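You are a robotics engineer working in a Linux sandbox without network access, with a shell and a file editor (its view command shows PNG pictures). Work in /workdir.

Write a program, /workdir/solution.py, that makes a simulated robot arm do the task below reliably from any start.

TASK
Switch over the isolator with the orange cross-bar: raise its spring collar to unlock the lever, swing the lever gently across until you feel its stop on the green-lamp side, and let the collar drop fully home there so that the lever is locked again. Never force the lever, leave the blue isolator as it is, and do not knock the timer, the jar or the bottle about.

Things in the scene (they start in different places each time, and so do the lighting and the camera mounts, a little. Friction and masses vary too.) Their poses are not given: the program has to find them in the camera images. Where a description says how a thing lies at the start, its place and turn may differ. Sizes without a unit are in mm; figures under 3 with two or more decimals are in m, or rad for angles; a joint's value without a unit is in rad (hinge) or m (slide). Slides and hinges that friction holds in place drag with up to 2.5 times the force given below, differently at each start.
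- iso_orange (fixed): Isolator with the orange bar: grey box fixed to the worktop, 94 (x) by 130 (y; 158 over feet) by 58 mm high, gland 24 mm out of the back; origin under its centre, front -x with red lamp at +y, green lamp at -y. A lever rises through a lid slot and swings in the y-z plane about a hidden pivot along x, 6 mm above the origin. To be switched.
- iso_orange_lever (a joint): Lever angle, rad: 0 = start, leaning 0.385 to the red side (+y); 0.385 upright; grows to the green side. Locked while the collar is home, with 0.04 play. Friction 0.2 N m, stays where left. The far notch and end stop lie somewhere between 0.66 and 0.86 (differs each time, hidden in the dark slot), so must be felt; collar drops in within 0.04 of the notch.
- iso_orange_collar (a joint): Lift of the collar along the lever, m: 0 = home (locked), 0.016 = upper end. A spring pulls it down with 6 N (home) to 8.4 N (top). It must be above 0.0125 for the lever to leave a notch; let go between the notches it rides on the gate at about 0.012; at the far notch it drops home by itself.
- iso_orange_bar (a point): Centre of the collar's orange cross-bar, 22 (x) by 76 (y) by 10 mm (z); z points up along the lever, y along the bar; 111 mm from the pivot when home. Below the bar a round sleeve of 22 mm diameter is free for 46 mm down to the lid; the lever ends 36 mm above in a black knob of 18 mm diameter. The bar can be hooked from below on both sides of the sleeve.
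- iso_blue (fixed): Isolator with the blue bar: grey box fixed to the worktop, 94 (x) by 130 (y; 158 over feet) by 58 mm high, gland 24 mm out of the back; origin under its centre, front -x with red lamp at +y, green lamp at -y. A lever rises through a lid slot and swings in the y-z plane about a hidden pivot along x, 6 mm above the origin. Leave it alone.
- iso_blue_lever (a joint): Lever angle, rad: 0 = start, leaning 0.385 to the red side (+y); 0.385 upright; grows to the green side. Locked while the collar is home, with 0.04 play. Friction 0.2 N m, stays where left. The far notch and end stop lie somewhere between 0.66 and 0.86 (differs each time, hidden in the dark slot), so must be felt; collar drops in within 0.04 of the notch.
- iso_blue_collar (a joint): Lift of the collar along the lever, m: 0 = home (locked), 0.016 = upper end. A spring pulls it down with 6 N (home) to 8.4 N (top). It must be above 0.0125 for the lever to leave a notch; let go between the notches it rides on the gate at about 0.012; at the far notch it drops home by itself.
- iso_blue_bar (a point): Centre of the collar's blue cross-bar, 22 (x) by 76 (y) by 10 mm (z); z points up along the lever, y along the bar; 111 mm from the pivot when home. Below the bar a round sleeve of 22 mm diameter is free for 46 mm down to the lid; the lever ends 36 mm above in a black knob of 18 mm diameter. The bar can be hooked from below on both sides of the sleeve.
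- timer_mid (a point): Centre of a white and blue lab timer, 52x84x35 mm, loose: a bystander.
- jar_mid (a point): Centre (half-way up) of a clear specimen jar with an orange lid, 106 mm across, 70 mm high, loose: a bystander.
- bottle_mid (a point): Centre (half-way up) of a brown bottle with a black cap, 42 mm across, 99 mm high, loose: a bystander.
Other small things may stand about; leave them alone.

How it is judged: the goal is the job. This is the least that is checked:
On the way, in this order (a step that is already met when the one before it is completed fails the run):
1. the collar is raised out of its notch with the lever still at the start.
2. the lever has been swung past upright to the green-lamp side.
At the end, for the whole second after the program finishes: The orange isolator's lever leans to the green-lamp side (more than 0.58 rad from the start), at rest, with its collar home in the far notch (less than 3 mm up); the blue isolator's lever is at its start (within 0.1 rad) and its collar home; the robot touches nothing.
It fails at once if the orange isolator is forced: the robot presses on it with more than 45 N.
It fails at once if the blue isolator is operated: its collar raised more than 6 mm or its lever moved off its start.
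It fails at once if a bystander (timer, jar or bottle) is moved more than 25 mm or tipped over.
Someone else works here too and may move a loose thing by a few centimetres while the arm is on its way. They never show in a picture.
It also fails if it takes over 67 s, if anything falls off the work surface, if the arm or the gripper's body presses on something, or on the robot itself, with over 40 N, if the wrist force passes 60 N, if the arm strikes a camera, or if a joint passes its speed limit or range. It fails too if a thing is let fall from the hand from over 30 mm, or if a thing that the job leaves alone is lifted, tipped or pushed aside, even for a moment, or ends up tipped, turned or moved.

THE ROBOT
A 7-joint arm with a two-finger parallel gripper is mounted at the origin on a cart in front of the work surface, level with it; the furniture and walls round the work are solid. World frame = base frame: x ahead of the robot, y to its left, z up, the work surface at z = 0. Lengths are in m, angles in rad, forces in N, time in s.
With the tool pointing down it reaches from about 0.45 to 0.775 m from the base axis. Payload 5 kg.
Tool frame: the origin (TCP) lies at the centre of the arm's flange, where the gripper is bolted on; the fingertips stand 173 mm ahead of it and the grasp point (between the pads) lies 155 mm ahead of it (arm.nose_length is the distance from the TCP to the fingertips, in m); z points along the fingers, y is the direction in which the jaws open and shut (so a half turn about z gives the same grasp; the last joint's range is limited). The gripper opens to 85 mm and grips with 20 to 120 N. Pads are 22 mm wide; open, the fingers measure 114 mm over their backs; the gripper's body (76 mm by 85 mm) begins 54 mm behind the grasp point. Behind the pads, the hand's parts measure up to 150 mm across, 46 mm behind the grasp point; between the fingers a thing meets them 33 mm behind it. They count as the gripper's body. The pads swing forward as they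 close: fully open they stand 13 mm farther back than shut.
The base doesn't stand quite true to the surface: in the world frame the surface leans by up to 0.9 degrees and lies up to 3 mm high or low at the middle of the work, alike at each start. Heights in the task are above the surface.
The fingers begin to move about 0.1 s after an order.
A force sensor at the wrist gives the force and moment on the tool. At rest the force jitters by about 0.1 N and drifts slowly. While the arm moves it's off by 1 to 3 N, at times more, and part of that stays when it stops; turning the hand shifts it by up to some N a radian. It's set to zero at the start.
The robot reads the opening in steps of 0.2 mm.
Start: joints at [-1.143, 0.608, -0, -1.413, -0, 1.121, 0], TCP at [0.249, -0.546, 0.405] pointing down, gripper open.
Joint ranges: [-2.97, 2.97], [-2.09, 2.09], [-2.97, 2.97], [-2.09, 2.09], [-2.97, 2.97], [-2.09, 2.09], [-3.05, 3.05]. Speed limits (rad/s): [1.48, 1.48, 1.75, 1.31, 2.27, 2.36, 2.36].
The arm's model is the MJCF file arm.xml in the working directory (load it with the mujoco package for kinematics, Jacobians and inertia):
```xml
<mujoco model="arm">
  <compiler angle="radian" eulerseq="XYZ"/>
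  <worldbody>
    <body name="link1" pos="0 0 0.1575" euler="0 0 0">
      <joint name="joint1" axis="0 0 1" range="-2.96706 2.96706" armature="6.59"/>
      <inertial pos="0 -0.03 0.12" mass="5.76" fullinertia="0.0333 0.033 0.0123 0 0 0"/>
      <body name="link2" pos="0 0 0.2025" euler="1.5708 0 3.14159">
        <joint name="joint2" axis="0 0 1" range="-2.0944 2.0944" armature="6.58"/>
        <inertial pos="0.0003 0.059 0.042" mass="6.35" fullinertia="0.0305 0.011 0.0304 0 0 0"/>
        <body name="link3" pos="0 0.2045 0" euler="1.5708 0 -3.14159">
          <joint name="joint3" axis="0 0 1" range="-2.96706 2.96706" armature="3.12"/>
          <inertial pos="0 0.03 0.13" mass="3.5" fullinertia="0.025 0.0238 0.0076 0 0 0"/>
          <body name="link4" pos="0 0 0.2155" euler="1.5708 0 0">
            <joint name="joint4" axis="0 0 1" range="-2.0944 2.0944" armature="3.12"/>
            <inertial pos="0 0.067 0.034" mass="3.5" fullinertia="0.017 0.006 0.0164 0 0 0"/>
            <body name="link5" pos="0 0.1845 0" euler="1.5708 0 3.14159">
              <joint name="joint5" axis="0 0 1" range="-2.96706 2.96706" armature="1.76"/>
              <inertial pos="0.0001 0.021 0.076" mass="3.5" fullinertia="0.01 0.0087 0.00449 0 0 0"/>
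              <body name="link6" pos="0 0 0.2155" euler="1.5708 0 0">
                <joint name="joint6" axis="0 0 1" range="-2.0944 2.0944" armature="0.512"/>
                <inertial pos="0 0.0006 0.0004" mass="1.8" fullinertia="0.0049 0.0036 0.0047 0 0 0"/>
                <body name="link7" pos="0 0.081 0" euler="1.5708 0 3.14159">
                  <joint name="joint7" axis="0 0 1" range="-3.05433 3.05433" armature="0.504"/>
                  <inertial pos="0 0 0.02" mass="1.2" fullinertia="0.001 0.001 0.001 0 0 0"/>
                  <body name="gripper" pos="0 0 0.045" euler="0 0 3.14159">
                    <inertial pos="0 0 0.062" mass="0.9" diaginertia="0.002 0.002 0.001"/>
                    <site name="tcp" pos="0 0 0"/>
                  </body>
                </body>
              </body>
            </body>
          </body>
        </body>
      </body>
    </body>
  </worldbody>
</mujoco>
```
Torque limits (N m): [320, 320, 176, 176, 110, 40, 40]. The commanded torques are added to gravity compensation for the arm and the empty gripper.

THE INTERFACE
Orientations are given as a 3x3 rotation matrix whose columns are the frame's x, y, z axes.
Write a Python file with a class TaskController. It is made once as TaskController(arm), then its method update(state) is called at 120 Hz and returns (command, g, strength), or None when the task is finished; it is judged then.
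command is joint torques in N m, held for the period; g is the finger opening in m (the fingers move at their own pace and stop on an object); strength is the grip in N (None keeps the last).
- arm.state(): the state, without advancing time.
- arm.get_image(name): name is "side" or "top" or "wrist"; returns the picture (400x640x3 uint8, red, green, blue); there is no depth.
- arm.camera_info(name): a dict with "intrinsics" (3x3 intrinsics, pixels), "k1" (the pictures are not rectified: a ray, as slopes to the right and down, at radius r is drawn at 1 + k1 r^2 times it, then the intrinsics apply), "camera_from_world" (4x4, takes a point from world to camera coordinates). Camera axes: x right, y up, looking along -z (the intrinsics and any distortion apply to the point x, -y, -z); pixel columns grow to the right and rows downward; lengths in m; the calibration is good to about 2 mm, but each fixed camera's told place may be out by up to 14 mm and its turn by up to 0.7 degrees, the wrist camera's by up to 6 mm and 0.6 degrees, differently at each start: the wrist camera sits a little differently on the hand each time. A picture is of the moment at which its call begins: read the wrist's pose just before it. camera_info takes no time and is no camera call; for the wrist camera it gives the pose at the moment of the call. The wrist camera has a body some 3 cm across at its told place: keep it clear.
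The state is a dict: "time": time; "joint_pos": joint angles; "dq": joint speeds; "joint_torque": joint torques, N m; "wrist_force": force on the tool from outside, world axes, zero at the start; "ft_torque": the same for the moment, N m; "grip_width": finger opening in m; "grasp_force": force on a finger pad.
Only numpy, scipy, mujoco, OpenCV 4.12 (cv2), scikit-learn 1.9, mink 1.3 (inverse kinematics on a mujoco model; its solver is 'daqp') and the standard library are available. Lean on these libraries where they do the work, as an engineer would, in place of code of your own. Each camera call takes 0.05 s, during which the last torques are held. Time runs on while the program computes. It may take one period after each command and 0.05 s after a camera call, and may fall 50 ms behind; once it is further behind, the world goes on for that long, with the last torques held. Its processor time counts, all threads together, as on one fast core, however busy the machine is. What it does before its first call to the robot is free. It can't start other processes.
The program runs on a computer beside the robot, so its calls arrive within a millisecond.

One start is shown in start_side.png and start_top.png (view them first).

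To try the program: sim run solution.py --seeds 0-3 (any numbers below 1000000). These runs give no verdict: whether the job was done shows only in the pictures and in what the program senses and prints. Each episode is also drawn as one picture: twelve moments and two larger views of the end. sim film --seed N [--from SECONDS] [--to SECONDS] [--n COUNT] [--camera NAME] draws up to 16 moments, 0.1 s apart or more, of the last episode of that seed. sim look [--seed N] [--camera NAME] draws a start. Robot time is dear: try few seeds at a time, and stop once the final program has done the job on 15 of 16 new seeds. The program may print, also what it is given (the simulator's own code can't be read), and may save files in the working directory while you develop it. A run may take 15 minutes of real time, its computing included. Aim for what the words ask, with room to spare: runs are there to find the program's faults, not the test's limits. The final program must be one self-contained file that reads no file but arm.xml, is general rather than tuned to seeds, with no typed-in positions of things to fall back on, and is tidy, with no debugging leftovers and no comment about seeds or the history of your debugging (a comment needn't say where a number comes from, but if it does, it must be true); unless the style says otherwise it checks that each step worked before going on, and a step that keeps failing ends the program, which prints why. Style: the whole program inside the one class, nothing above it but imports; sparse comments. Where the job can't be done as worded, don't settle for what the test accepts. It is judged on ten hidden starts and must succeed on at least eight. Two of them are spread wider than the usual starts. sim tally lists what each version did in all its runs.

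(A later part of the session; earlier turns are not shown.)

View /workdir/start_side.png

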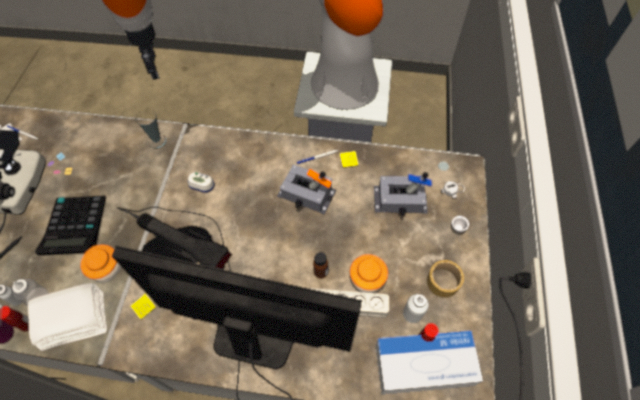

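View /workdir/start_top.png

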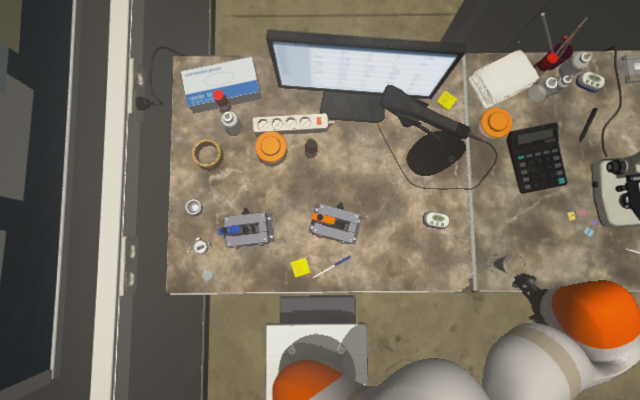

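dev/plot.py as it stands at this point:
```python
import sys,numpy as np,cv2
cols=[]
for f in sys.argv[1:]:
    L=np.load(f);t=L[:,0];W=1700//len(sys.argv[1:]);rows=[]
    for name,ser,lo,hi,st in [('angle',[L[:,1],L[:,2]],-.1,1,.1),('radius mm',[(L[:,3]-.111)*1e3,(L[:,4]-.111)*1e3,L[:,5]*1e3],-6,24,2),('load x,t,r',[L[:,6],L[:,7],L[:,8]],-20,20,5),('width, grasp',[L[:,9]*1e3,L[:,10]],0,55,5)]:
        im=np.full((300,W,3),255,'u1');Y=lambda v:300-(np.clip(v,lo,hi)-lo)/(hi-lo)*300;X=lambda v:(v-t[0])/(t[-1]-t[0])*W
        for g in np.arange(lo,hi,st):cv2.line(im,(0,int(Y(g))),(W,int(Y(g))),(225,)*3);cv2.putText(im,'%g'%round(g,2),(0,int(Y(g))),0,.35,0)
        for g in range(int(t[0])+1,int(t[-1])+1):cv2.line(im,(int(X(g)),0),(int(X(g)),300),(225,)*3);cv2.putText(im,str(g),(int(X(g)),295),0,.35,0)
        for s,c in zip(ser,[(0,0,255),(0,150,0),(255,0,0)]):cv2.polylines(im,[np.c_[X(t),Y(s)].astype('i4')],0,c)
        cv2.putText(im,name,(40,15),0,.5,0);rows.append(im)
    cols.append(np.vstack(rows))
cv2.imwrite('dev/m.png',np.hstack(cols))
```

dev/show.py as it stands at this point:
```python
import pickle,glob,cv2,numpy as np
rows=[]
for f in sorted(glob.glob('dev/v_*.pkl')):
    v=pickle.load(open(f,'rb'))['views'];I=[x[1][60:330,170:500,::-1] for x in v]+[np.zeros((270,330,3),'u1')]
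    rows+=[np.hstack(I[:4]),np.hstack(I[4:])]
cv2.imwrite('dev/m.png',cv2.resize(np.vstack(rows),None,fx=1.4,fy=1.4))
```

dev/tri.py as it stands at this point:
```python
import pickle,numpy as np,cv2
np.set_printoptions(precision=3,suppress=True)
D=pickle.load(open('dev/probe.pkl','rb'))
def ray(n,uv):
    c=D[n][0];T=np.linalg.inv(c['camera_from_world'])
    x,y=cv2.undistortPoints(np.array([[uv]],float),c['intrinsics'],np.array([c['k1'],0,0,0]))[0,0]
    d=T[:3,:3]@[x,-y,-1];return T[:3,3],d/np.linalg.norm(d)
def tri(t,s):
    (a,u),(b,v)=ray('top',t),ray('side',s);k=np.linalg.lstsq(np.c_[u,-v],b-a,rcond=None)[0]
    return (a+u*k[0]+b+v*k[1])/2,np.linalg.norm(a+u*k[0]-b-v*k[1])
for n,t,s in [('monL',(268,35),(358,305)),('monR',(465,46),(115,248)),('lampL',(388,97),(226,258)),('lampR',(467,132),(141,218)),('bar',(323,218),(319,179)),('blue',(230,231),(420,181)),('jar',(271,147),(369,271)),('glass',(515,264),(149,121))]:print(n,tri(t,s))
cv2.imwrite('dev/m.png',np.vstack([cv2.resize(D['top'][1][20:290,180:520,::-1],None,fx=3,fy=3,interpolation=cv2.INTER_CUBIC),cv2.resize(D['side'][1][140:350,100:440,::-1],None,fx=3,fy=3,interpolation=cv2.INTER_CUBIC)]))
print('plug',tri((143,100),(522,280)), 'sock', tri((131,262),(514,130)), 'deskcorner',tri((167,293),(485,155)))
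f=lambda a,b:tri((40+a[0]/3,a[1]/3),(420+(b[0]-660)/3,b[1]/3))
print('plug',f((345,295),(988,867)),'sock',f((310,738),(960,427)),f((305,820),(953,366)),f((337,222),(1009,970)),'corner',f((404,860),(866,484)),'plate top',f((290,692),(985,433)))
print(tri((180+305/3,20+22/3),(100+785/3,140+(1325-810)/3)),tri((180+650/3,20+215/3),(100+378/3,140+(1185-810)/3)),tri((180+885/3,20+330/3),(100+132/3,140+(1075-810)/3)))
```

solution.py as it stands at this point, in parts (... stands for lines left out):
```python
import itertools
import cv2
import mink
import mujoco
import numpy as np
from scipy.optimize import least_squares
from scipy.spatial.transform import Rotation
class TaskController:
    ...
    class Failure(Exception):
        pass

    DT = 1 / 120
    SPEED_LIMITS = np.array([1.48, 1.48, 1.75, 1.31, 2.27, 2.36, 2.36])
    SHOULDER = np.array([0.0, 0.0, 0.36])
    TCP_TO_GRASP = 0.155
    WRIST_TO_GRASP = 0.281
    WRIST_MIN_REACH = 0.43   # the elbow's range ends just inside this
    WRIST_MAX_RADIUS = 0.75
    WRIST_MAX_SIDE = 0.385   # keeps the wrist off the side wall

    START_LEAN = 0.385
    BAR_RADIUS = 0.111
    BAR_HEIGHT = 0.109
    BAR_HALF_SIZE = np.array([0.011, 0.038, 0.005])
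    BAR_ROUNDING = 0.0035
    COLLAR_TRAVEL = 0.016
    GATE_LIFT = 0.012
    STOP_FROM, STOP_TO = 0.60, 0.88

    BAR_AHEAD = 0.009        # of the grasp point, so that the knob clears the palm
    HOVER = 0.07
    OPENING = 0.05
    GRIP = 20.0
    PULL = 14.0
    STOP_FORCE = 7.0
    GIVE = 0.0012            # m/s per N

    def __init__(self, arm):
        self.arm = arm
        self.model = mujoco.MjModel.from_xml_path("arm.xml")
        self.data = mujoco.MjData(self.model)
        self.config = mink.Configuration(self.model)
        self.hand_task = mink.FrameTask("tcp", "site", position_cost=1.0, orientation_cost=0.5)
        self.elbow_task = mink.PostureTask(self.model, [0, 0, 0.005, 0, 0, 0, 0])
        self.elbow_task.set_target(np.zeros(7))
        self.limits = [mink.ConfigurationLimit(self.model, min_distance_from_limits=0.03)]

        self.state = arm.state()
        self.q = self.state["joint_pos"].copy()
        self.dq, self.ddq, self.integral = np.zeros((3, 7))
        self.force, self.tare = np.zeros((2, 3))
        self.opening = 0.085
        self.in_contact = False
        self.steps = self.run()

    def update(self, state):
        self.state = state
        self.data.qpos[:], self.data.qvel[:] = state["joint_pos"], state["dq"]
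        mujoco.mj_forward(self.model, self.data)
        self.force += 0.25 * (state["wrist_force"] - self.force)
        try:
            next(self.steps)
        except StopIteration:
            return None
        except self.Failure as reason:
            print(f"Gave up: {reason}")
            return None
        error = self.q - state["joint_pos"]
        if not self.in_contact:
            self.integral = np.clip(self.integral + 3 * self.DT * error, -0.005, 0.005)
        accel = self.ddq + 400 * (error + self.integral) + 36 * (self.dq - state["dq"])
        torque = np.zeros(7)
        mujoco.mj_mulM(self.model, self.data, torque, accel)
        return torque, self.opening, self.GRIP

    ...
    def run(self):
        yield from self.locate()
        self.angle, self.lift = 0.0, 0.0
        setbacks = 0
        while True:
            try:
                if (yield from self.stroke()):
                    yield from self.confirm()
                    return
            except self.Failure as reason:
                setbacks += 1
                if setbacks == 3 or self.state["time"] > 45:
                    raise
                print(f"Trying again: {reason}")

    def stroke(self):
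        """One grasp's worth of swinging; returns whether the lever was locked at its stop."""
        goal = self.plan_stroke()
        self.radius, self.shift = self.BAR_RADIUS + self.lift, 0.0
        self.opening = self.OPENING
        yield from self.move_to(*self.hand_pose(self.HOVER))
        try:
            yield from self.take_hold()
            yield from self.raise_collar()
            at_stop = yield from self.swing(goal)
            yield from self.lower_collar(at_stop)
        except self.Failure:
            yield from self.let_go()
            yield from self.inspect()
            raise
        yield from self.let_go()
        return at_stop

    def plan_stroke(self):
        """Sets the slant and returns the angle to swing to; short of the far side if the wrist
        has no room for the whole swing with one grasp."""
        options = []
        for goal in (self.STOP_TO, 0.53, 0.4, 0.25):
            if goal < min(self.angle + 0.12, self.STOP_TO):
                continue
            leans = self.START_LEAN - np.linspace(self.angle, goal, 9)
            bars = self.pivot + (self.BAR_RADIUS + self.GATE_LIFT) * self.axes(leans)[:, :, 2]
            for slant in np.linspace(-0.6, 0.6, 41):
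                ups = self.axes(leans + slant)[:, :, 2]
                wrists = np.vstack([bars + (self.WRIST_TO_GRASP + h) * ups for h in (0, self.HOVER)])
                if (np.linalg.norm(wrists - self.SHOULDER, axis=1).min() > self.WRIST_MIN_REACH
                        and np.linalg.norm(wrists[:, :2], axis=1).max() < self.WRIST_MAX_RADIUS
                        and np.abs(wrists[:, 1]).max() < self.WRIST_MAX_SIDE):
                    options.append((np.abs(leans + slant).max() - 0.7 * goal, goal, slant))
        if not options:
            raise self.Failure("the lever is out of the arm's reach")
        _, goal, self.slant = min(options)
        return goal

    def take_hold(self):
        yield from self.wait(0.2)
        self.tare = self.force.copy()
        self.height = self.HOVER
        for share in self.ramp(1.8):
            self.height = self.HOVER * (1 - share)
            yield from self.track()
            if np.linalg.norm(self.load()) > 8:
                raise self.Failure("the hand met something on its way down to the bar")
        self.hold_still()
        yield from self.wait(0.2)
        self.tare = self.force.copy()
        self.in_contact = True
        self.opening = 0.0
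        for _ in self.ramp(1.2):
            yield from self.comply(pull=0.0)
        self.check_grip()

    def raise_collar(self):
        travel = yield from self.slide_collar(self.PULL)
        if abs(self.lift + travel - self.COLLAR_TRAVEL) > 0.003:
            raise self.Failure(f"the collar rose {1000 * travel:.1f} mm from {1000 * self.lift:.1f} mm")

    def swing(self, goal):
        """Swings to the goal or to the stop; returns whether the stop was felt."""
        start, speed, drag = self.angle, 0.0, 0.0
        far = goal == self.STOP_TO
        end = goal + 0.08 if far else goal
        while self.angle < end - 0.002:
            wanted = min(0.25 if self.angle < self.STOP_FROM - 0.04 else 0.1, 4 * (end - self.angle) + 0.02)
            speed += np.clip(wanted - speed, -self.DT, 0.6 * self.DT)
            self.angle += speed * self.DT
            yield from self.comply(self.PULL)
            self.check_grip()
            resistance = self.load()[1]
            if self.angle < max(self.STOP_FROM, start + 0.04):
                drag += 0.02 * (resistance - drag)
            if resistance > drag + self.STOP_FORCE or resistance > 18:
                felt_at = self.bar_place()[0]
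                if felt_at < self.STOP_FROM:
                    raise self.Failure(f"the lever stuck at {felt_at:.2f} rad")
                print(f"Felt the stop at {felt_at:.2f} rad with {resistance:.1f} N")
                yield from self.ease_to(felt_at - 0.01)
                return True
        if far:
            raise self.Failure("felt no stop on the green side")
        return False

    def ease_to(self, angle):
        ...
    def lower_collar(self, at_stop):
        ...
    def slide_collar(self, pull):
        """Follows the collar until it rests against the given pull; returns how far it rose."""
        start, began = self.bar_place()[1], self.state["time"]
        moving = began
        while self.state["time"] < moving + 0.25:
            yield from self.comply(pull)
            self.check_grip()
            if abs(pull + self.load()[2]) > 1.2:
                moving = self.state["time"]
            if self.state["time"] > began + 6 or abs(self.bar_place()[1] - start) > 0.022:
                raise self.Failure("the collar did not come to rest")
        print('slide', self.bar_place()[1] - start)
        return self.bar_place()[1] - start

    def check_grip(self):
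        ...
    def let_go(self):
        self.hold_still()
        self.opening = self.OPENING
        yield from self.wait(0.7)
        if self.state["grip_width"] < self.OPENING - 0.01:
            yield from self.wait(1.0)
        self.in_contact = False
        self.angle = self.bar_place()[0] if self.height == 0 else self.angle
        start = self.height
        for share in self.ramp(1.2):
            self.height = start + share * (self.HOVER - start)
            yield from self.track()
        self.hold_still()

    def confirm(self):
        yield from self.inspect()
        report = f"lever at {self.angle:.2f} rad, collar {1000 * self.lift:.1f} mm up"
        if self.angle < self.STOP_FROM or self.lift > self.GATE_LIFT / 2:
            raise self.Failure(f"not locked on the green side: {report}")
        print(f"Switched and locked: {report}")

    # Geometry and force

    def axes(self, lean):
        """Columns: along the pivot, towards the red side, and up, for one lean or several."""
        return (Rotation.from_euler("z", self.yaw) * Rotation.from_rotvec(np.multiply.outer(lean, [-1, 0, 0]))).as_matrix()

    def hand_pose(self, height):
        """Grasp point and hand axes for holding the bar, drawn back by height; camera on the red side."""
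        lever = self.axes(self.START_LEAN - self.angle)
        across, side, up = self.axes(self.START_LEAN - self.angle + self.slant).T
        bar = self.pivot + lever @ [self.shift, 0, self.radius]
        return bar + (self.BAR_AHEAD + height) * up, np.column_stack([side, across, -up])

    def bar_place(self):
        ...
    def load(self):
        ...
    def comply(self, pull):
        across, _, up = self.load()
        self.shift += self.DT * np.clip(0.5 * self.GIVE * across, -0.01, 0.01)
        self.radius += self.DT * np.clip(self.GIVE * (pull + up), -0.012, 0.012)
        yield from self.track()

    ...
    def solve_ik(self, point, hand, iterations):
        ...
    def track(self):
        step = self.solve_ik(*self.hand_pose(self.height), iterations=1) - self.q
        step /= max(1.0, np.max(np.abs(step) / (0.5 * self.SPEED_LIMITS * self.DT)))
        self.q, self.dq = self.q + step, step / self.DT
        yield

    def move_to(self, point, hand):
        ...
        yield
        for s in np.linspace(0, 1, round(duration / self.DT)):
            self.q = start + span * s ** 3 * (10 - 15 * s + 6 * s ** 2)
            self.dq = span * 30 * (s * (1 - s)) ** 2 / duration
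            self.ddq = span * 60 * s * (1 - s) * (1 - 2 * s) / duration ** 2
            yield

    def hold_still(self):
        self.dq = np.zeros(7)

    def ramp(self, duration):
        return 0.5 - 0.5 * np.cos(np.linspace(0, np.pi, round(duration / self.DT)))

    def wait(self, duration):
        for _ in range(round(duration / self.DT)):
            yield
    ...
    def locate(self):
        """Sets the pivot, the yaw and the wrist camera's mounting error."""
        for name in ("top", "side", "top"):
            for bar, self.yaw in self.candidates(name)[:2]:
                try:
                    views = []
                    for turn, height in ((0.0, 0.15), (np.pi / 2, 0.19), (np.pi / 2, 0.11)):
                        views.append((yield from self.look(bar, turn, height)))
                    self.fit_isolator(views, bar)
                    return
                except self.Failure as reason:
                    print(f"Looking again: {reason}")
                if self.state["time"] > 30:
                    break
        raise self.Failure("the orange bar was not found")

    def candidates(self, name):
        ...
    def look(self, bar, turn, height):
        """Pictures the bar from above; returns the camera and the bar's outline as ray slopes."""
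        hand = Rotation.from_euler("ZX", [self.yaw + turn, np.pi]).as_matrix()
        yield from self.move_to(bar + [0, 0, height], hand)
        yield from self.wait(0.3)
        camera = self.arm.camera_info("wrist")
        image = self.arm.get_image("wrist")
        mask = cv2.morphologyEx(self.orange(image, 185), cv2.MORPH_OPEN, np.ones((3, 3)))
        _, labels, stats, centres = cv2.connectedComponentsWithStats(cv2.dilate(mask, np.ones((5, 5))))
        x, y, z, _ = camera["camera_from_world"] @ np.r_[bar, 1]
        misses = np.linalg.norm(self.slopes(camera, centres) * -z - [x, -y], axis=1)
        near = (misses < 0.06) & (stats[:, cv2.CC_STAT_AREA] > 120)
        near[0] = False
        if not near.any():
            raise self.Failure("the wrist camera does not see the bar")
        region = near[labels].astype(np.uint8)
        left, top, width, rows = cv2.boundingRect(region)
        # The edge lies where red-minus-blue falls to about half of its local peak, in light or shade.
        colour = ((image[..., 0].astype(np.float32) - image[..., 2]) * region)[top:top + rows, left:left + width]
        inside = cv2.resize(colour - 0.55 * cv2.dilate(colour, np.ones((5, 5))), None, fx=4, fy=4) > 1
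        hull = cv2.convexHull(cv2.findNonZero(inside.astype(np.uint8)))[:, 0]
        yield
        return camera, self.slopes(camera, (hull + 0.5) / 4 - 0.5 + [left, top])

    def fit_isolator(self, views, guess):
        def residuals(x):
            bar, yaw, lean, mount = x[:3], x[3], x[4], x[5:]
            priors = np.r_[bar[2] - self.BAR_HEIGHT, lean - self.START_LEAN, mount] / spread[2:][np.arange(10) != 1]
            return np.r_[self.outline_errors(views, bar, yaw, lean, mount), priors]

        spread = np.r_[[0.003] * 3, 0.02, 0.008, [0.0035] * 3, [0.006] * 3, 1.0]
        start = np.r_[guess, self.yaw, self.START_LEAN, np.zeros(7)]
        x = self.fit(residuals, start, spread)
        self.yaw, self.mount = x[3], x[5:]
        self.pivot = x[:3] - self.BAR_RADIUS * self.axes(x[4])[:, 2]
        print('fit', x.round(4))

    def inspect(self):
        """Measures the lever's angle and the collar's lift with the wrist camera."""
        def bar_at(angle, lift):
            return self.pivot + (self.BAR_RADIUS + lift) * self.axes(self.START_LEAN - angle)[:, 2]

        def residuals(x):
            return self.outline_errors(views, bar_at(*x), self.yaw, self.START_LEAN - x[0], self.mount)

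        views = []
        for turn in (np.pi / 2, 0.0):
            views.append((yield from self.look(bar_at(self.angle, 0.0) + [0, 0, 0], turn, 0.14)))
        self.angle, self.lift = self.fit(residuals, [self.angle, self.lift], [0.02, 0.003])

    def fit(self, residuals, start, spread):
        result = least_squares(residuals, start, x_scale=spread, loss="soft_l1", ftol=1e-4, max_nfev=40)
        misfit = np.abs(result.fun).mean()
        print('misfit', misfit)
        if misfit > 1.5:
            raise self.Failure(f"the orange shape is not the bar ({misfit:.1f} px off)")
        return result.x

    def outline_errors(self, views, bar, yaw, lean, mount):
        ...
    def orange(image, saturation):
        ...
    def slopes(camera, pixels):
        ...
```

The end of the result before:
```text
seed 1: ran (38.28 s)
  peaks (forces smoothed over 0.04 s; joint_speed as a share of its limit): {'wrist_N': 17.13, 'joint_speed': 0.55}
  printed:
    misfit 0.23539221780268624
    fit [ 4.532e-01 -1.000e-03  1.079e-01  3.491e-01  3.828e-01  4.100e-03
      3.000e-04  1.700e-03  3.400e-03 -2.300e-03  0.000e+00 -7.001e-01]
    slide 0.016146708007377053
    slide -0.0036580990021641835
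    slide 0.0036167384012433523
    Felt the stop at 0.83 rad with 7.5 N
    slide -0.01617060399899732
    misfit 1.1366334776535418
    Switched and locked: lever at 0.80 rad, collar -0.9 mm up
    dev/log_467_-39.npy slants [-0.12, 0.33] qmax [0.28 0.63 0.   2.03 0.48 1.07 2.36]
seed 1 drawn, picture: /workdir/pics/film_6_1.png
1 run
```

```bash
cd /workdir; python dev/plot.py dev/log_467_-39.npy
```

View /workdir/dev/m.png

View /workdir/pics/film_6_1.png

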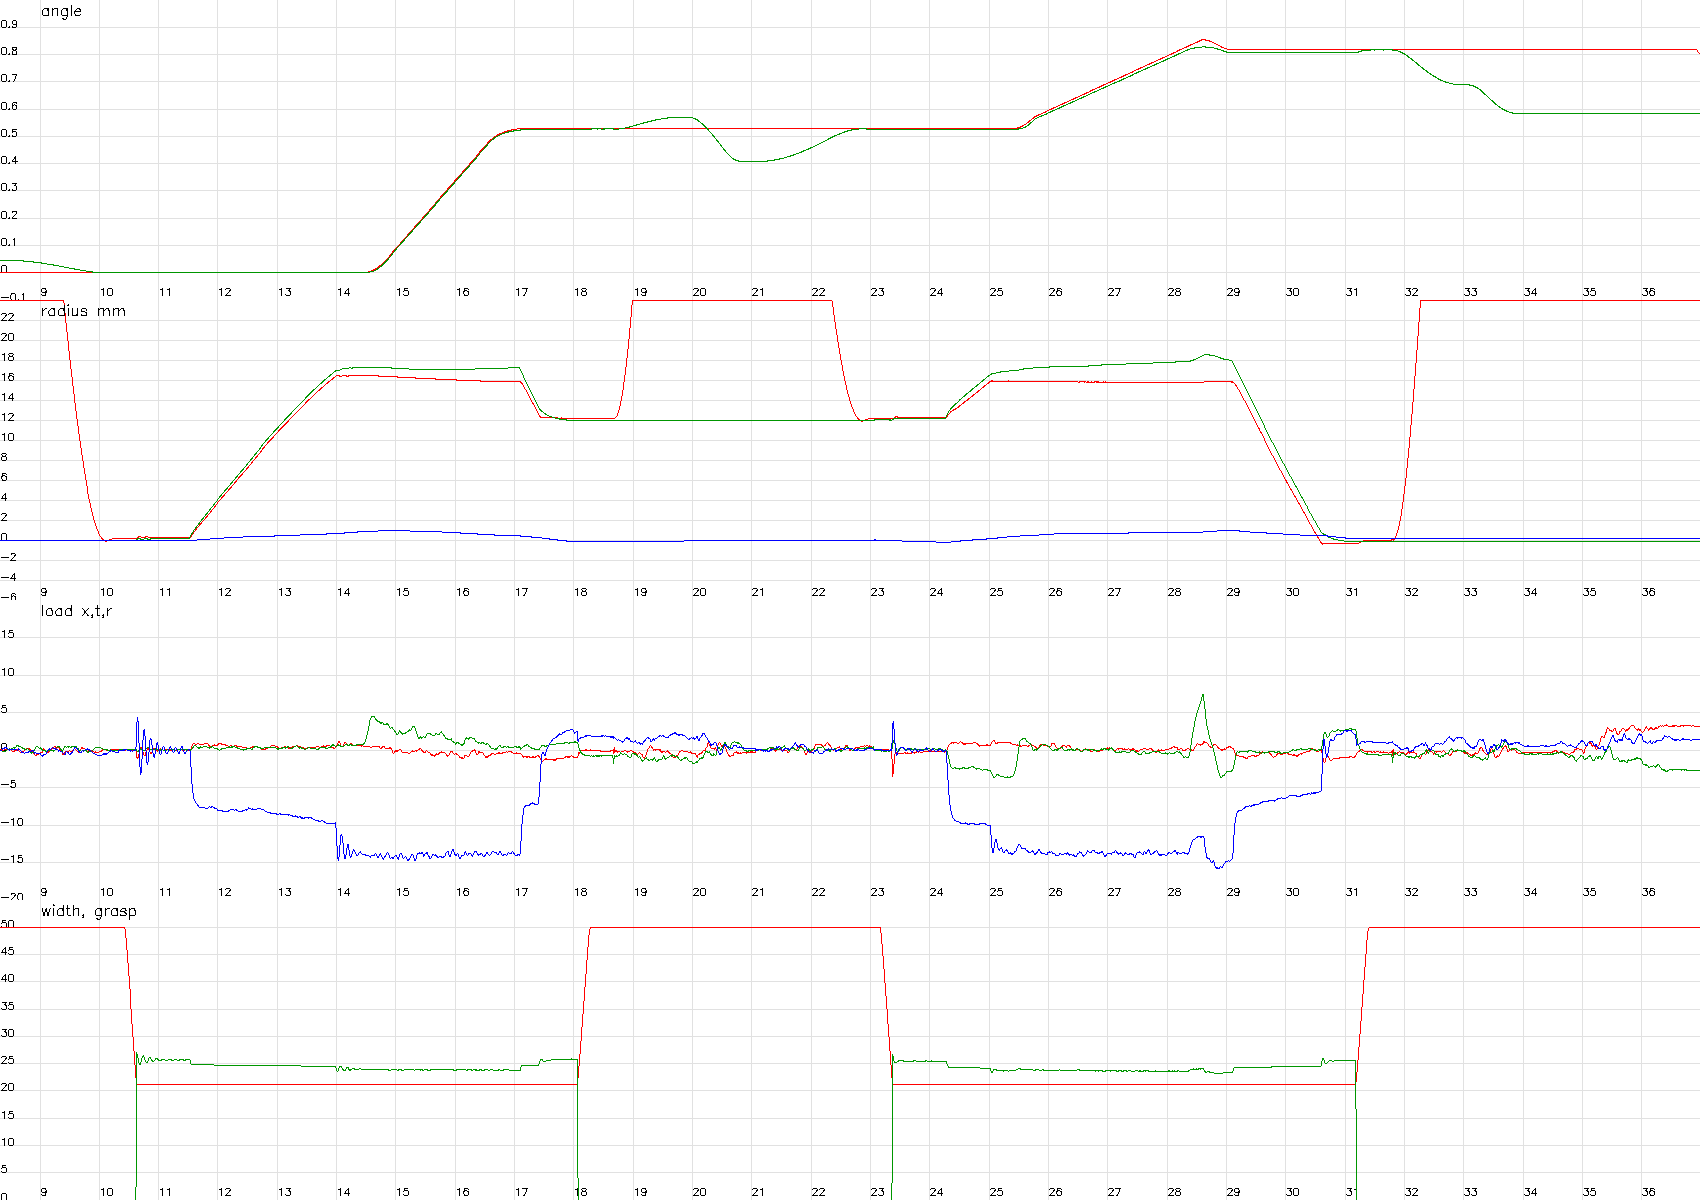

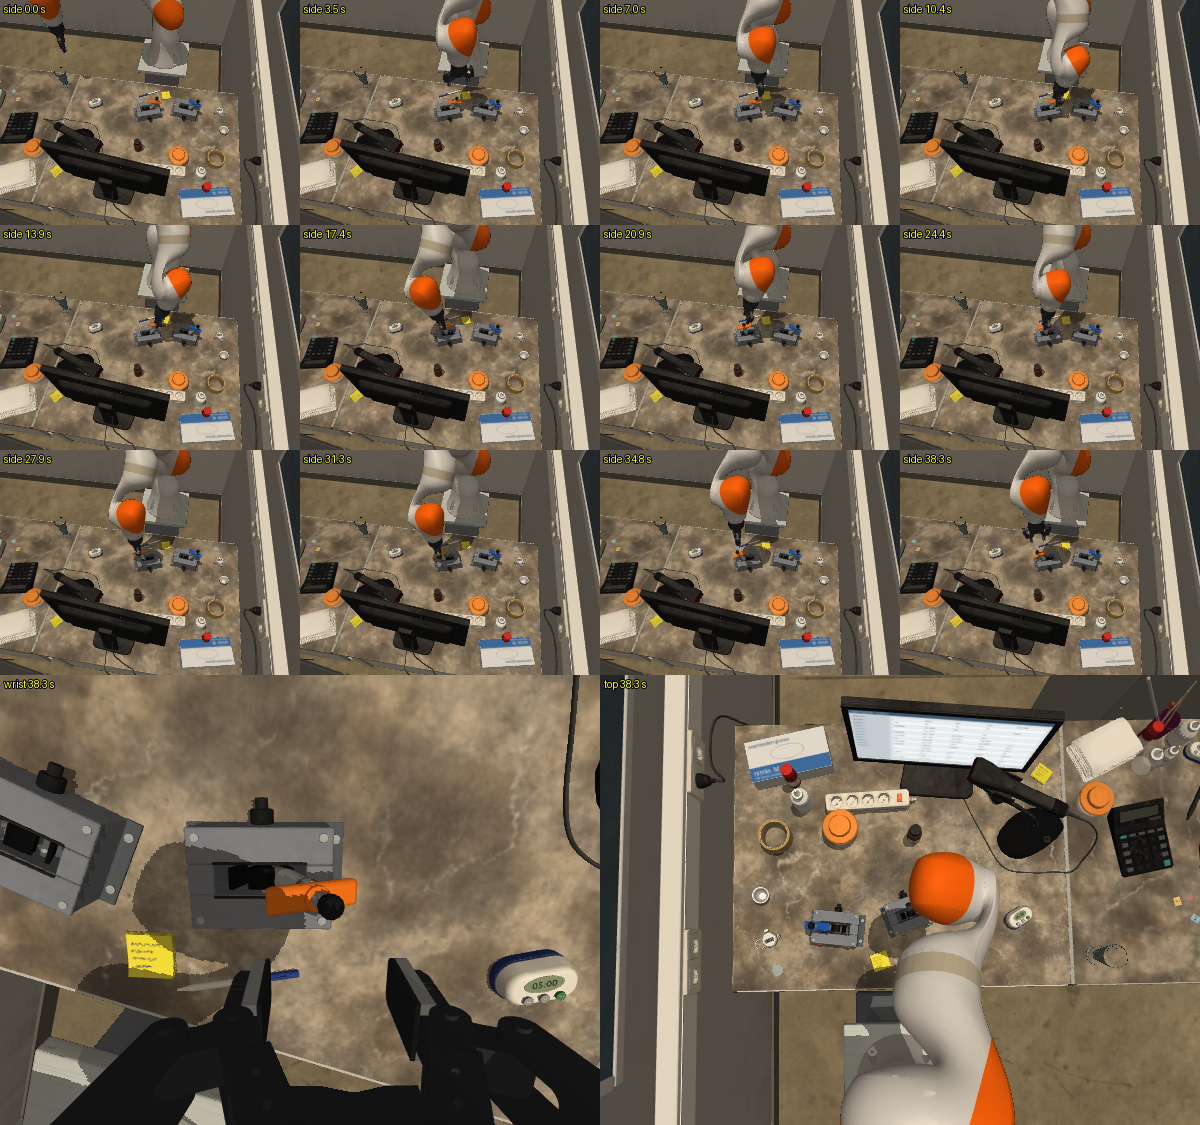

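```bash
cd /workdir; python - <<'E'
s=open('solution.py').read()
def rep(a,b,n=1):
    global s
    assert s.count(a)>=1,a
    s=s.replace(a,b)
rep("self.dq, self.ddq, self.integral = np.zeros((3, 7))","self.dq, self.ddq = np.zeros((2, 7))")
rep("""        error = self.q - state["joint_pos"]
        if not self.in_contact:
            self.integral = np.clip(self.integral + 3 * self.DT * error, -0.005, 0.005)
        accel = self.ddq + 400 * (error + self.integral) +""","""        accel = self.ddq + 400 * (self.q - state["joint_pos"]) +""")
rep("        self.in_contact = False\n","");rep("        self.in_contact = True\n","")
rep("""    def hold_still(self):
        self.dq = np.zeros(7)

""","");rep("        self.hold_still()\n","")
rep("""        step /= max(1.0, np.max(np.abs(step) / (0.5 * self.SPEED_LIMITS * self.DT)))
        self.q, self.dq = self.q + step, step / self.DT
""","""        self.q = self.q + step / max(1.0, np.max(np.abs(step) / (0.5 * self.SPEED_LIMITS * self.DT)))
""")
rep("for turn in (np.pi / 2, 0.0):","for turn in (0.4, -0.4):");rep(" + [0, 0, 0], turn"," , turn".strip())
open('solution.py','w').write(s)
E
cat solution.py dev/wrap.py > trial.py; cat >> trial.py <<'E'
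    def take_hold(self):
        yield from self.wait(0.2)
        for share in self.ramp(1.8):
            self.height = self.HOVER * (1 - share)
            yield from self.track()
        yield from self.wait(0.4)
        self.tare = self.force.copy()
        for g in [.025,.023,.022,.0215,.021,.0205,.020,.019,.018,.016,.012,0,.018,.020,.021]:
            self.opening=g
            for _ in self.ramp(.5): yield from self.comply(0.)
            print(g,round(self.state['grip_width'],4),round(self.state['grasp_force'],1))
        for f in (17,13,10):
          for _ in self.ramp(2.5):
            self.opening += np.clip((self.state['grasp_force']-f)*3e-6,-1e-4,1e-4); yield from self.comply(0.)
          print('f',f,self.opening,self.state['grasp_force'])
        for _ in self.ramp(2.5):
            self.opening += np.clip((self.state['grasp_force']-15)*3e-6,-1e-4,1e-4); yield from self.comply(0.)
        for p,T in [(14,4),(14,2),(17,1.5),(20,1.5),(23,1.5),(26,1)]:
            for _ in self.ramp(T):
                yield from self.comply(p)
                if self.bar_place()[1]>.132: break
            print(p,self.load().round(1),self.bar_place(),self.state['grasp_force'])
            if self.bar_place()[1]>.132: break
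        for _ in self.ramp(2): yield from self.comply(0.)
        self.state['time']=100
        self.steps=iter([]); yield
E
sim run trial.py --seeds 2
```

```text
seed 2: ran (43.56 s)
  peaks (forces smoothed over 0.04 s; joint_speed as a share of its limit): {'wrist_N': 26.45, 'joint_speed': 0.55}
  printed:
    misfit 0.3285333495407897
    fit [ 5.206e-01  1.888e-01  1.072e-01 -5.549e-01  3.829e-01 -7.000e-04
      2.100e-03  4.400e-03  1.600e-03  2.100e-03  6.000e-04 -8.050e-01]
    0.025 0.025 0.0
    0.023 0.023 0.0
    0.022 0.0219 0.9
    0.0215 0.0217 10.7
    0.021 0.0215 19.8
    0.0205 0.0215 19.8
    0.02 0.0215 19.7
    0.019 0.0215 19.7
    0.018 0.0215 19.7
    0.016 0.0215 19.7
    0.012 0.0215 19.7
    0 0.0215 19.7
    0.018 0.0215 19.7
    0.02 0.0215 19.7
    0.021 0.0215 19.7
    f 17 0.021506700766092093 17.521257374392007
    f 13 0.021393418837588708 13.34655904211104
    f 10 0.02152226684803853 10.034912545233965
    14 [ -0.1   2.9 -14.2] (np.float64(0.0026921826108936564), np.float64(0.12732216949211206)) 13.726175297051668
    14 [ -0.1   3.  -14.3] (np.float64(0.0026078861323584057), np.float64(0.12733021732709096)) 13.708379650488496
    17 [  0.1   3.7 -17.1] (np.float64(0.002733394203742079), np.float64(0.12737760172109724)) 13.389481259509921
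    20 [  0.1   4.2 -20.1] (np.float64(0.0029361159744777376), np.float64(0.12739590073480156)) 12.994316378608346
    23 [  0.    4.8 -22.9] (np.float64(0.0036542861924487857), np.float64(0.12744489501458364)) 12.614995278418064
    26 [  0.2   4.8 -25.9] (np.float64(0.005892635174624572), np.float64(0.12757088960949156)) 12.286545177921653
    dev/log_498_153.npy slants [-0.12] qmax [0.44 0.83 0.   1.44 0.16 1.25 0.51]
seed 2 drawn, picture: /workdir/pics/film_7_2.png
1 run
```

```bash
cd /workdir; python - <<'E'
import re
s=open('solution.py').read()
def rep(a,b):
    global s
    assert s.count(a)==1,a
    s=s.replace(a,b)
def between(a,b,new):
    global s
    i=s.index(a);j=s.index(b,i);s=s[:i]+new+s[j:]
rep("""    GRIP = 20.0
    PULL = 14.0
""","""    STRENGTH = 20.0
    PINCH = 14.0             # per pad; below the lowest strength, so it is set through the opening
    PULL = 13.5
""")
rep("self.opening, self.GRIP","self.opening, self.STRENGTH")
rep("""        self.opening = 0.085
""","""        self.opening, self.pinch = 0.085, self.PINCH
        self.pivot = self.yaw = self.mount = None
        self.angle = self.lift = self.slant = self.shift = 0.0
        self.radius, self.height = self.BAR_RADIUS, self.HOVER
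""")
rep("        self.angle, self.lift = 0.0, 0.0\n","")
rep("""                print(f"Trying again: {reason}")
""","""                print(f"Trying again: {reason}")
                self.pinch += 3.0
""")
rep("""        self.radius, self.shift = self.BAR_RADIUS + self.lift, 0.0
""","""        self.lift = self.GATE_LIFT if self.lift > self.GATE_LIFT / 2 else 0.0
        self.radius, self.shift, self.height = self.BAR_RADIUS + self.lift, 0.0, self.HOVER
""")
rep("self.move_to(*self.hand_pose(self.HOVER))","self.move_to(*self.hand_pose())")
rep("self.hand_pose(self.height)","self.hand_pose()")
rep("def hand_pose(self, height):","def hand_pose(self):")
rep("(self.BAR_AHEAD + height) * up","(self.BAR_AHEAD + self.height) * up")
rep("drawn back by height;","drawn back by self.height;")
between("    def take_hold","    def raise_collar",'''    def take_hold(self):
        yield from self.wait(0.2)
        self.tare = self.force.copy()
        for share in self.ramp(1.6):
            self.height = self.HOVER * (1 - share)
            yield from self.track()
            if np.linalg.norm(self.load()) > 8:
                raise self.Failure("the hand met something on its way down to the bar")
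        yield from self.wait(0.35)
        self.tare = self.force.copy()
        self.opening = 2 * self.BAR_HALF_SIZE[0] + 0.0015
        deadline = self.state["time"] + 3.0
        while abs(self.state["grasp_force"] - self.pinch) > 1.0:
            if self.state["time"] > deadline:
                raise self.Failure("the pads did not close on the bar")
            yield from self.comply(pull=0.0)
        self.check_grip()

''')
rep("""        across, _, up = self.load()
""","""        \"\"\"One period of holding the bar: keeps the pinch and the pull, and gives way along the pivot.\"\"\"
        across, _, up = self.load()
        self.opening += 1.2e-6 * (self.state["grasp_force"] - self.pinch)
        self.opening = max(self.opening, 2 * self.BAR_HALF_SIZE[0] - 0.003)
""")
rep("ease_to(felt_at - 0.01)","ease_to(felt_at - 0.005)")
rep("        print('slide', self.bar_place()[1] - start)\n","")
rep("        print('fit', x.round(4))\n","");rep("        print('misfit', misfit)\n","")
between("        yield from self.wait(0.7)","        start = self.height","""        yield from self.wait(0.5)
        if self.state["grip_width"] < self.OPENING - 0.01:
            yield from self.wait(1.0)
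        if self.state["grip_width"] < self.OPENING - 0.01:
            raise self.Failure("the fingers did not open")
""")
rep("""            self.height = start + share * (self.HOVER - start)
            yield from self.track()
""","""            self.height = start + share * (self.HOVER - start)
            yield from self.track()
""")
rep("if self.angle < self.STOP_FROM or self.lift","if self.angle < self.STOP_FROM - 0.02 or self.lift")
between("        for name in (\"top\"","        raise self.Failure(\"the orange bar was not","""        top = self.candidates("top")
        yield
        side = self.candidates("side")
        for bar, self.yaw in (top[:1] + side[:1] + top[1:])[:3]:
            try:
                views = []
                for turn, height in ((0.0, 0.15), (np.pi / 2, 0.19), (np.pi / 2, 0.11)):
                    views.append((yield from self.look(bar, turn, height)))
                self.fit_isolator(views, bar)
                return
            except self.Failure as reason:
                print(f"Looking again: {reason}")
""")
rep("""        yield from self.move_to(bar + [0, 0, height], hand)
        yield from self.wait(0.3)
""","""        distance = np.hypot(*bar[:2])
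        x, y = bar[:2] / distance * np.clip(distance, self.WRIST_MIN_REACH, self.WRIST_MAX_RADIUS)
        yield from self.move_to(np.array([x, min(y, self.WRIST_MAX_SIDE - 0.03), bar[2] + height]), hand)
        yield from self.wait(0.3)
""")
between("        def residuals(x):\n            bar, yaw","        x = self.fit(residuals, start","""        def residuals(x):
            bar, yaw, lean, mount = x[:3], x[3], x[4], x[5:]
            priors = ((x - start) / spread)[2:]
            return np.r_[self.outline_errors(views, bar, yaw, lean, mount), priors]

        start = np.r_[guess, self.yaw, self.START_LEAN, np.zeros(7)]
        spread = np.r_[0.02, 0.02, 0.003, 0.2, 0.008, [0.0035] * 3, [0.006] * 3, 1.0]
""")
rep("""            priors = ((x - start) / spread)[2:]
            return np.r_[self.outline_errors(views, bar, yaw, lean, mount), priors]""","""            return np.r_[self.outline_errors(views, bar, yaw, lean, mount), (x - start) / spread]""")
rep("""        return (Rotation.from_euler("z", self.yaw) * Rotation.from_rotvec(np.multiply.outer(lean, [-1, 0, 0]))).as_matrix()""","""        tilt = Rotation.from_rotvec(np.multiply.outer(lean, [-1, 0, 0]))
        return (Rotation.from_euler("z", self.yaw) * tilt).as_matrix()""")
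open('solution.py','w').write(s)
E
cat > dev/kin.py <<'E'
import sys;sys.path.insert(0,'.')
import numpy as np,pickle,glob,collections,mujoco
from scipy.spatial.transform import Rotation
from solution import TaskController as T
np.set_printoptions(precision=3,suppress=True,linewidth=160)
Q0=np.array([-1.143,.608,0,-1.413,0,1.121,0])
class A:
    def state(s):return {'joint_pos':Q0}
    def camera_info(s,n):return s.D[n][0]
    def get_image(s,n):return s.D[n][1]
a=A();c=T(a)
for f in glob.glob('dev/v_*.pkl')+['dev/probe.pkl']:
    a.D=pickle.load(open(f,'rb'));print(c.candidates('top'),c.candidates('side'))
rng=np.random.default_rng(0);res=collections.Counter();worst=collections.defaultdict(lambda:(9,))
def rec(k,v,i):
    if v<worst[k][0]:worst[k]=(round(v,3),i)
def check(info):
    c.data.qpos[:]=c.q;mujoco.mj_kinematics(c.model,c.data);R=c.data.site_xmat[0].reshape(3,3);p=c.data.site_xpos[0];w=p-.126*R[:,2];cam=p+R@[.077,-.017,.031]
    rec('limit',(c.model.jnt_range[:,1]-abs(c.q)).min(),info);rec('wall wrist',.48-w[1]-.085,info);rec('wall cam',.48-cam[1]-.02,info);rec('cam z',cam[2],info);rec('tip z',(p+.173*R[:,2])[2],info);rec('q3',-abs(c.q[2]),info)
    a_,b_=np.array([.81,-.185,.26]),np.array([.72,-.42,.2])
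    for n,x,r in(('wrist',w,.085),('tcp',p,.05),('cam',cam,.02),('hand',p+.1*R[:,2],.075)):
        t=np.clip((x-a_)@(b_-a_)/((b_-a_)@(b_-a_)),0,1);rec('scanner '+n,np.linalg.norm(x-a_-t*(b_-a_))-r-.035,info)
def go(p,R,info):
    q0=c.q;q1=c.solve_ik(p,R,40)
    for s in np.linspace(0,1,6):c.q=q0+s*(q1-q0);check(info)
for i in range(400):
    r=rng.uniform(.43,.68);az=rng.uniform(-.65,.65);yaw=rng.uniform(-.8,.8);c.pivot=np.array([r*np.cos(az),r*np.sin(az),.006])
    if abs(c.pivot[1])>.31 or (c.pivot[1]<0 and c.pivot[0]>.65):continue
    c.yaw=yaw;c.q=Q0.copy();c.angle=0;info=(c.pivot[:2].round(2).tolist(),round(r,3),round(yaw,2));n=0
    try:
        bar=c.pivot+.111*c.axes(.385)[:,2];d=np.hypot(*bar[:2]);x,y=bar[:2]/d*np.clip(d,.43,.75)
        for t,h in((0,.15),(np.pi/2,.19),(np.pi/2,.11)):go(np.array([x,min(y,.355),.109+h]),Rotation.from_euler('ZX',[yaw+t,np.pi]).as_matrix(),info)
        while c.angle<.85:
            g=c.plan_stroke();n+=1;c.height=.07;c.radius=.111;go(*c.hand_pose(),info);c.height=0
            for c.angle in np.linspace(c.angle,g,10):
                c.radius=.127;q=c.q;c.q=c.solve_ik(*c.hand_pose(),20);check(info)
            c.radius=.111;c.q=c.solve_ik(*c.hand_pose(),20);check(info);rec('lean',-abs(.385-g+c.slant),info)
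            c.height=.07;c.q=c.solve_ik(*c.hand_pose(),20)
        res[n]+=1
    except T.Failure as e:res[str(e)]+=1;print(info,n,e,c.config.q)
print(res);[print(k,v) for k,v in worst.items()]
E
python dev/kin.py
```

```text
[(array([0.556, 0.337, 0.109]), np.float64(0.022001079086714538))] [(array([0.557, 0.328, 0.109]), np.float64(-0.2825213110830015))]
[(array([ 0.458, -0.222,  0.109]), np.float64(-0.015890815908393807))] [(array([ 0.474, -0.217,  0.109]), np.float64(-0.33968300124629874))]
[(array([0.475, 0.2  , 0.109]), np.float64(0.40598965369779183))] [(array([0.459, 0.205, 0.109]), np.float64(0.203834155355948))]
([0.42, 0.12], 0.437, -0.77) 3 the lever is out of the arm's reach [ 0.281  0.356 -0.    -1.983 -0.023  0.833 -0.499]
([0.4, 0.19], 0.447, -0.69) 3 the lever is out of the arm's reach [ 0.43   0.355 -0.    -1.984 -0.003  0.807 -0.446]
([0.43, -0.08], 0.432, -0.67) 3 the lever is out of the arm's reach [-0.182  0.35  -0.    -1.992 -0.042  0.816 -1.05 ]
([0.43, -0.01], 0.433, -0.51) 3 the lever is out of the arm's reach [-0.029  0.351 -0.    -1.99  -0.043  0.816 -1.063]
([0.43, 0.09], 0.437, -0.45) 3 the lever is out of the arm's reach [ 0.209  0.358 -0.    -1.981 -0.038  0.825 -0.888]
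([0.42, 0.07], 0.43, -0.32) 3 the lever is out of the arm's reach [ 0.187  0.356 -0.    -1.985 -0.077  0.833 -1.013]
([0.43, 0.09], 0.436, -0.14) 3 the lever is out of the arm's reach [ 0.151  0.345  0.    -1.999  0.034  0.79  -1.302]
([0.36, 0.25], 0.442, 0.04) 3 the lever is out of the arm's reach [ 0.554  0.346  0.    -1.998  0.031  0.785 -1.074]
([0.44, 0.03], 0.44, -0.51) 3 the lever is out of the arm's reach [ 0.019  0.343  0.    -2.002  0.031  0.784 -1.067]
([0.38, 0.23], 0.449, -0.56) 3 the lever is out of the arm's reach [ 0.527  0.359 -0.    -1.978 -0.003  0.809 -0.48 ]
([0.38, 0.21], 0.43, -0.26) 3 the lever is out of the arm's reach [ 0.519  0.36  -0.    -1.979 -0.061  0.849 -0.746]
Counter({1: 166, 2: 118, 3: 43, 4: 15, "the lever is out of the arm's reach": 11})
limit (np.float64(0.051), ([0.38, 0.21], 0.43, -0.26))
wall wrist (np.float64(0.012), ([0.45, 0.2], 0.493, 0.23))
wall cam (np.float64(0.021), ([0.44, 0.3], 0.535, -0.07))
cam z (np.float64(0.203), ([0.53, -0.2], 0.566, 0.32))
tip z (np.float64(0.095), ([0.47, -0.01], 0.474, -0.59))
q3 (np.float64(-0.0), ([0.47, -0.01], 0.474, -0.59))
scanner wrist (np.float64(0.029), ([0.65, 0.02], 0.647, 0.39))
scanner tcp (np.float64(0.016), ([0.65, -0.2], 0.678, 0.53))
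scanner cam (np.float64(0.08), ([0.61, -0.23], 0.654, -0.75))
scanner hand (np.float64(-0.003), ([0.65, -0.2], 0.678, 0.53))
lean (np.float64(-0.495), ([0.56, 0.22], 0.607, 0.48))
```

```bash
cd /workdir; python - <<'E'
s=open('solution.py').read()
def rep(a,b):
    global s
    assert s.count(a)==1,a
    s=s.replace(a,b)
def between(a,b,new):
    global s
    i=s.index(a);j=s.index(b,i);s=s[:i]+new+s[j:]
between("    def plan_stroke","    def take_hold",'''    def plan_stroke(self):
        """Sets the slant and returns the angle to swing to. Where the wrist has no room for the
        whole swing with one grasp, the collar is rested on the gate and taken afresh."""
        rests = [angle for angle in np.linspace(0.18, 0.53, 8) if angle > self.angle + 0.03]
        angles = np.r_[min(self.angle, self.STOP_FROM), rests, np.linspace(self.STOP_FROM, self.STOP_TO, 4)]
        slants = np.linspace(-0.8, 0.8, 65)
        leans = self.START_LEAN - angles[:, None] + slants
        ups = self.axes(leans.ravel())[:, :, 2].reshape(*leans.shape, 3)
        levers = self.axes(self.START_LEAN - angles)[:, None, :, 2]
        strain = np.abs(leans)
        for lift, height in itertools.product((0, self.COLLAR_TRAVEL), (0, self.HOVER)):
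            wrists = (self.pivot + (self.BAR_RADIUS + lift) * levers
                      + (self.WRIST_TO_GRASP + self.BAR_AHEAD + height) * ups)
            strain += 2 * np.maximum(np.linalg.norm(wrists[..., :2], axis=-1) - self.WRIST_EASY_RADIUS, 0)
            strain[np.linalg.norm(wrists - self.SHOULDER, axis=-1) < self.WRIST_MIN_REACH] = np.inf
            strain[wrists[..., 1] > self.WRIST_MAX_SIDE] = np.inf

        # Cheapest way on from each resting angle: few grasps, with the hand near upright.
        best = {len(angles) - 1: (0.0, None, None)}
        for i in range(len(rests), -1, -1):
            options = []
            for j, (onward, _, _) in best.items():
                worst = strain[i:j + 1].max(axis=0)
                options.append((onward + 0.1 + worst.min(), angles[j], slants[worst.argmin()]))
            best[i] = min(options)
        cost, goal, self.slant = best[0]
        if np.isinf(cost):
            raise self.Failure("the lever is out of the arm's reach")
        return goal

''')
rep("WRIST_MIN_REACH = 0.43   #","WRIST_MIN_REACH = 0.42   #")
rep("WRIST_MAX_RADIUS = 0.75","WRIST_EASY_RADIUS = 0.70")
rep("self.WRIST_MAX_RADIUS","self.WRIST_EASY_RADIUS")
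rep("min_distance_from_limits=0.03","min_distance_from_limits=0.02")
rep("far = goal == self.STOP_TO","far = goal > self.STOP_FROM")
open('solution.py','w').write(s)
E
sed -i 's/np.clip(d,.43,.75)/np.clip(d,.42,.70)/; s/res\[n\]+=1/res[n]+=1;n>2 and print(n,info)/; s/rec(.lean.,/rec("slant",-abs(c.slant),info);rec("lean",/' dev/kin.py; python dev/kin.py | tail -n +4
```

```text
3 ([0.45, 0.3], 0.54, -0.0)
3 ([0.4, 0.26], 0.479, -0.54)
3 ([0.44, 0.3], 0.535, -0.07)
3 ([0.4, -0.24], 0.467, 0.38)
3 ([0.43, -0.15], 0.453, 0.49)
3 ([0.36, 0.25], 0.442, 0.04)
3 ([0.38, 0.23], 0.449, -0.56)
3 ([0.44, -0.14], 0.462, 0.59)
3 ([0.38, 0.21], 0.43, -0.26)
Counter({1: 219, 2: 125, 3: 9})
limit (np.float64(0.027), ([0.42, -0.13], 0.442, -0.69))
wall wrist (np.float64(0.013), ([0.61, 0.29], 0.676, 0.45))
wall cam (np.float64(0.021), ([0.44, 0.3], 0.535, -0.07))
cam z (np.float64(0.168), ([0.42, 0.12], 0.437, -0.77))
tip z (np.float64(0.095), ([0.47, -0.01], 0.474, -0.59))
q3 (np.float64(-0.0), ([0.47, -0.01], 0.474, -0.59))
scanner wrist (np.float64(0.036), ([0.64, -0.06], 0.641, 0.77))
scanner tcp (np.float64(0.005), ([0.65, -0.2], 0.678, 0.53))
scanner cam (np.float64(0.079), ([0.61, -0.23], 0.654, -0.75))
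scanner hand (np.float64(-0.007), ([0.65, -0.2], 0.678, 0.53))
slant (np.float64(-0.65), ([0.38, 0.21], 0.43, -0.26))
lean (np.float64(-0.695), ([0.61, 0.25], 0.666, -0.6))
```

```bash
cd /workdir; python - <<'E'
s=open('solution.py').read()
def rep(a,b):
    global s
    assert s.count(a)==1,a
    s=s.replace(a,b)
rep("strain = np.abs(leans)\n","strain = np.abs(leans) + 5 * np.maximum(np.abs(leans) - self.EASY_LEAN, 0)\n")
rep("onward + 0.1 +","onward + 0.2 +")
rep("    WRIST_MAX_SIDE = 0.385   # keeps the wrist off the side wall\n","    WRIST_MAX_SIDE = 0.385   # keeps the wrist off the side wall\n    EASY_LEAN = 0.47         # beyond this the hand comes low over its neighbours\n")
open('solution.py','w').write(s)
E
python dev/kin.py | tail -n +4; cat solution.py dev/wrap.py > trial.py; sim run trial.py --seeds 4,37,25,8
```

```text
3 ([0.42, 0.12], 0.437, -0.77)
3 ([0.4, 0.19], 0.447, -0.69)
3 ([0.43, -0.08], 0.432, -0.67)
3 ([0.4, 0.26], 0.479, -0.54)
3 ([0.43, -0.01], 0.433, -0.51)
3 ([0.43, 0.09], 0.437, -0.45)
3 ([0.42, 0.07], 0.43, -0.32)
3 ([0.36, 0.25], 0.442, 0.04)
3 ([0.38, 0.23], 0.449, -0.56)
3 ([0.38, 0.21], 0.43, -0.26)
Counter({1: 186, 2: 157, 3: 10})
limit (np.float64(0.027), ([0.42, -0.13], 0.442, -0.69))
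wall wrist (np.float64(0.011), ([0.45, 0.3], 0.54, -0.0))
wall cam (np.float64(0.021), ([0.44, 0.3], 0.535, -0.07))
cam z (np.float64(0.205), ([0.57, -0.17], 0.593, 0.32))
tip z (np.float64(0.095), ([0.47, -0.01], 0.474, -0.59))
q3 (np.float64(-0.0), ([0.47, -0.01], 0.474, -0.59))
scanner wrist (np.float64(0.038), ([0.65, 0.02], 0.647, 0.39))
scanner tcp (np.float64(0.017), ([0.65, -0.2], 0.678, 0.53))
scanner cam (np.float64(0.08), ([0.61, -0.23], 0.654, -0.75))
scanner hand (np.float64(-0.003), ([0.65, -0.2], 0.678, 0.53))
slant (np.float64(-0.65), ([0.38, 0.21], 0.43, -0.26))
lean (np.float64(-0.495), ([0.57, 0.16], 0.598, -0.53))
seed 4: stopped at 0.05 s: the program stopped with an error, or used up its computing time (0.05 s)
  peaks (forces smoothed over 0.04 s; joint_speed as a share of its limit): {'wrist_N': 0.01, 'joint_speed': 0.0}
  printed:
    Traceback (most recent call last):
      File "/workdir/trial.py", line 452, in update
        self.L.append(np.r_[st['time'], self.angle, self.bar_place(), self.radius, self.shift, self.load(), st['grip_width'], st['grasp_force'], st['ft_torque'] @ self.axes(0.0), self.slant, st['joint_pos']])
                                                    ~~~~~~~~~~~~~~^^
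      File "/workdir/trial.py", line 269, in bar_place
        _, y, z = (bar - self.pivot) @ self.axes(0.0)
                   ~~~~^~~~~~~~~~~~
    TypeError: unsupported operand type(s) for -: 'float' and 'NoneType'
seed 37: stopped at 0.05 s: the program stopped with an error, or used up its computing time (0.05 s)
  peaks (forces smoothed over 0.04 s; joint_speed as a share of its limit): {'wrist_N': 0.01, 'joint_speed': 0.0}
  printed:
    Traceback (most recent call last):
      File "/workdir/trial.py", line 452, in update
        self.L.append(np.r_[st['time'], self.angle, self.bar_place(), self.radius, self.shift, self.load(), st['grip_width'], st['grasp_force'], st['ft_torque'] @ self.axes(0.0), self.slant, st['joint_pos']])
                                                    ~~~~~~~~~~~~~~^^
      File "/workdir/trial.py", line 269, in bar_place
        _, y, z = (bar - self.pivot) @ self.axes(0.0)
                   ~~~~^~~~~~~~~~~~
    TypeError: unsupported operand type(s) for -: 'float' and 'NoneType'
seed 25: stopped at 0.05 s: the program stopped with an error, or used up its computing time (0.05 s)
  peaks (forces smoothed over 0.04 s; joint_speed as a share of its limit): {'wrist_N': 0.01, 'joint_speed': 0.0}
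  printed:
    Traceback (most recent call last):
      File "/workdir/trial.py", line 452, in update
        self.L.append(np.r_[st['time'], self.angle, self.bar_place(), self.radius, self.shift, self.load(), st['grip_width'], st['grasp_force'], st['ft_torque'] @ self.axes(0.0), self.slant, st['joint_pos']])
                                                    ~~~~~~~~~~~~~~^^
      File "/workdir/trial.py", line 269, in bar_place
        _, y, z = (bar - self.pivot) @ self.axes(0.0)
                   ~~~~^~~~~~~~~~~~
    TypeError: unsupported operand type(s) for -: 'float' and 'NoneType'
seed 8: stopped at 0.05 s: the program stopped with an error, or used up its computing time (0.05 s)
  peaks (forces smoothed over 0.04 s; joint_speed as a share of its limit): {'wrist_N': 0.01, 'joint_speed': 0.0}
  printed:
    Traceback (most recent call last):
      File "/workdir/trial.py", line 452, in update
        self.L.append(np.r_[st['time'], self.angle, self.bar_place(), self.radius, self.shift, self.load(), st['grip_width'], st['grasp_force'], st['ft_torque'] @ self.axes(0.0), self.slant, st['joint_pos']])
                                                    ~~~~~~~~~~~~~~^^
      File "/workdir/trial.py", line 269, in bar_place
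        _, y, z = (bar - self.pivot) @ self.axes(0.0)
                   ~~~~^~~~~~~~~~~~
    TypeError: unsupported operand type(s) for -: 'float' and 'NoneType'
4 run
```

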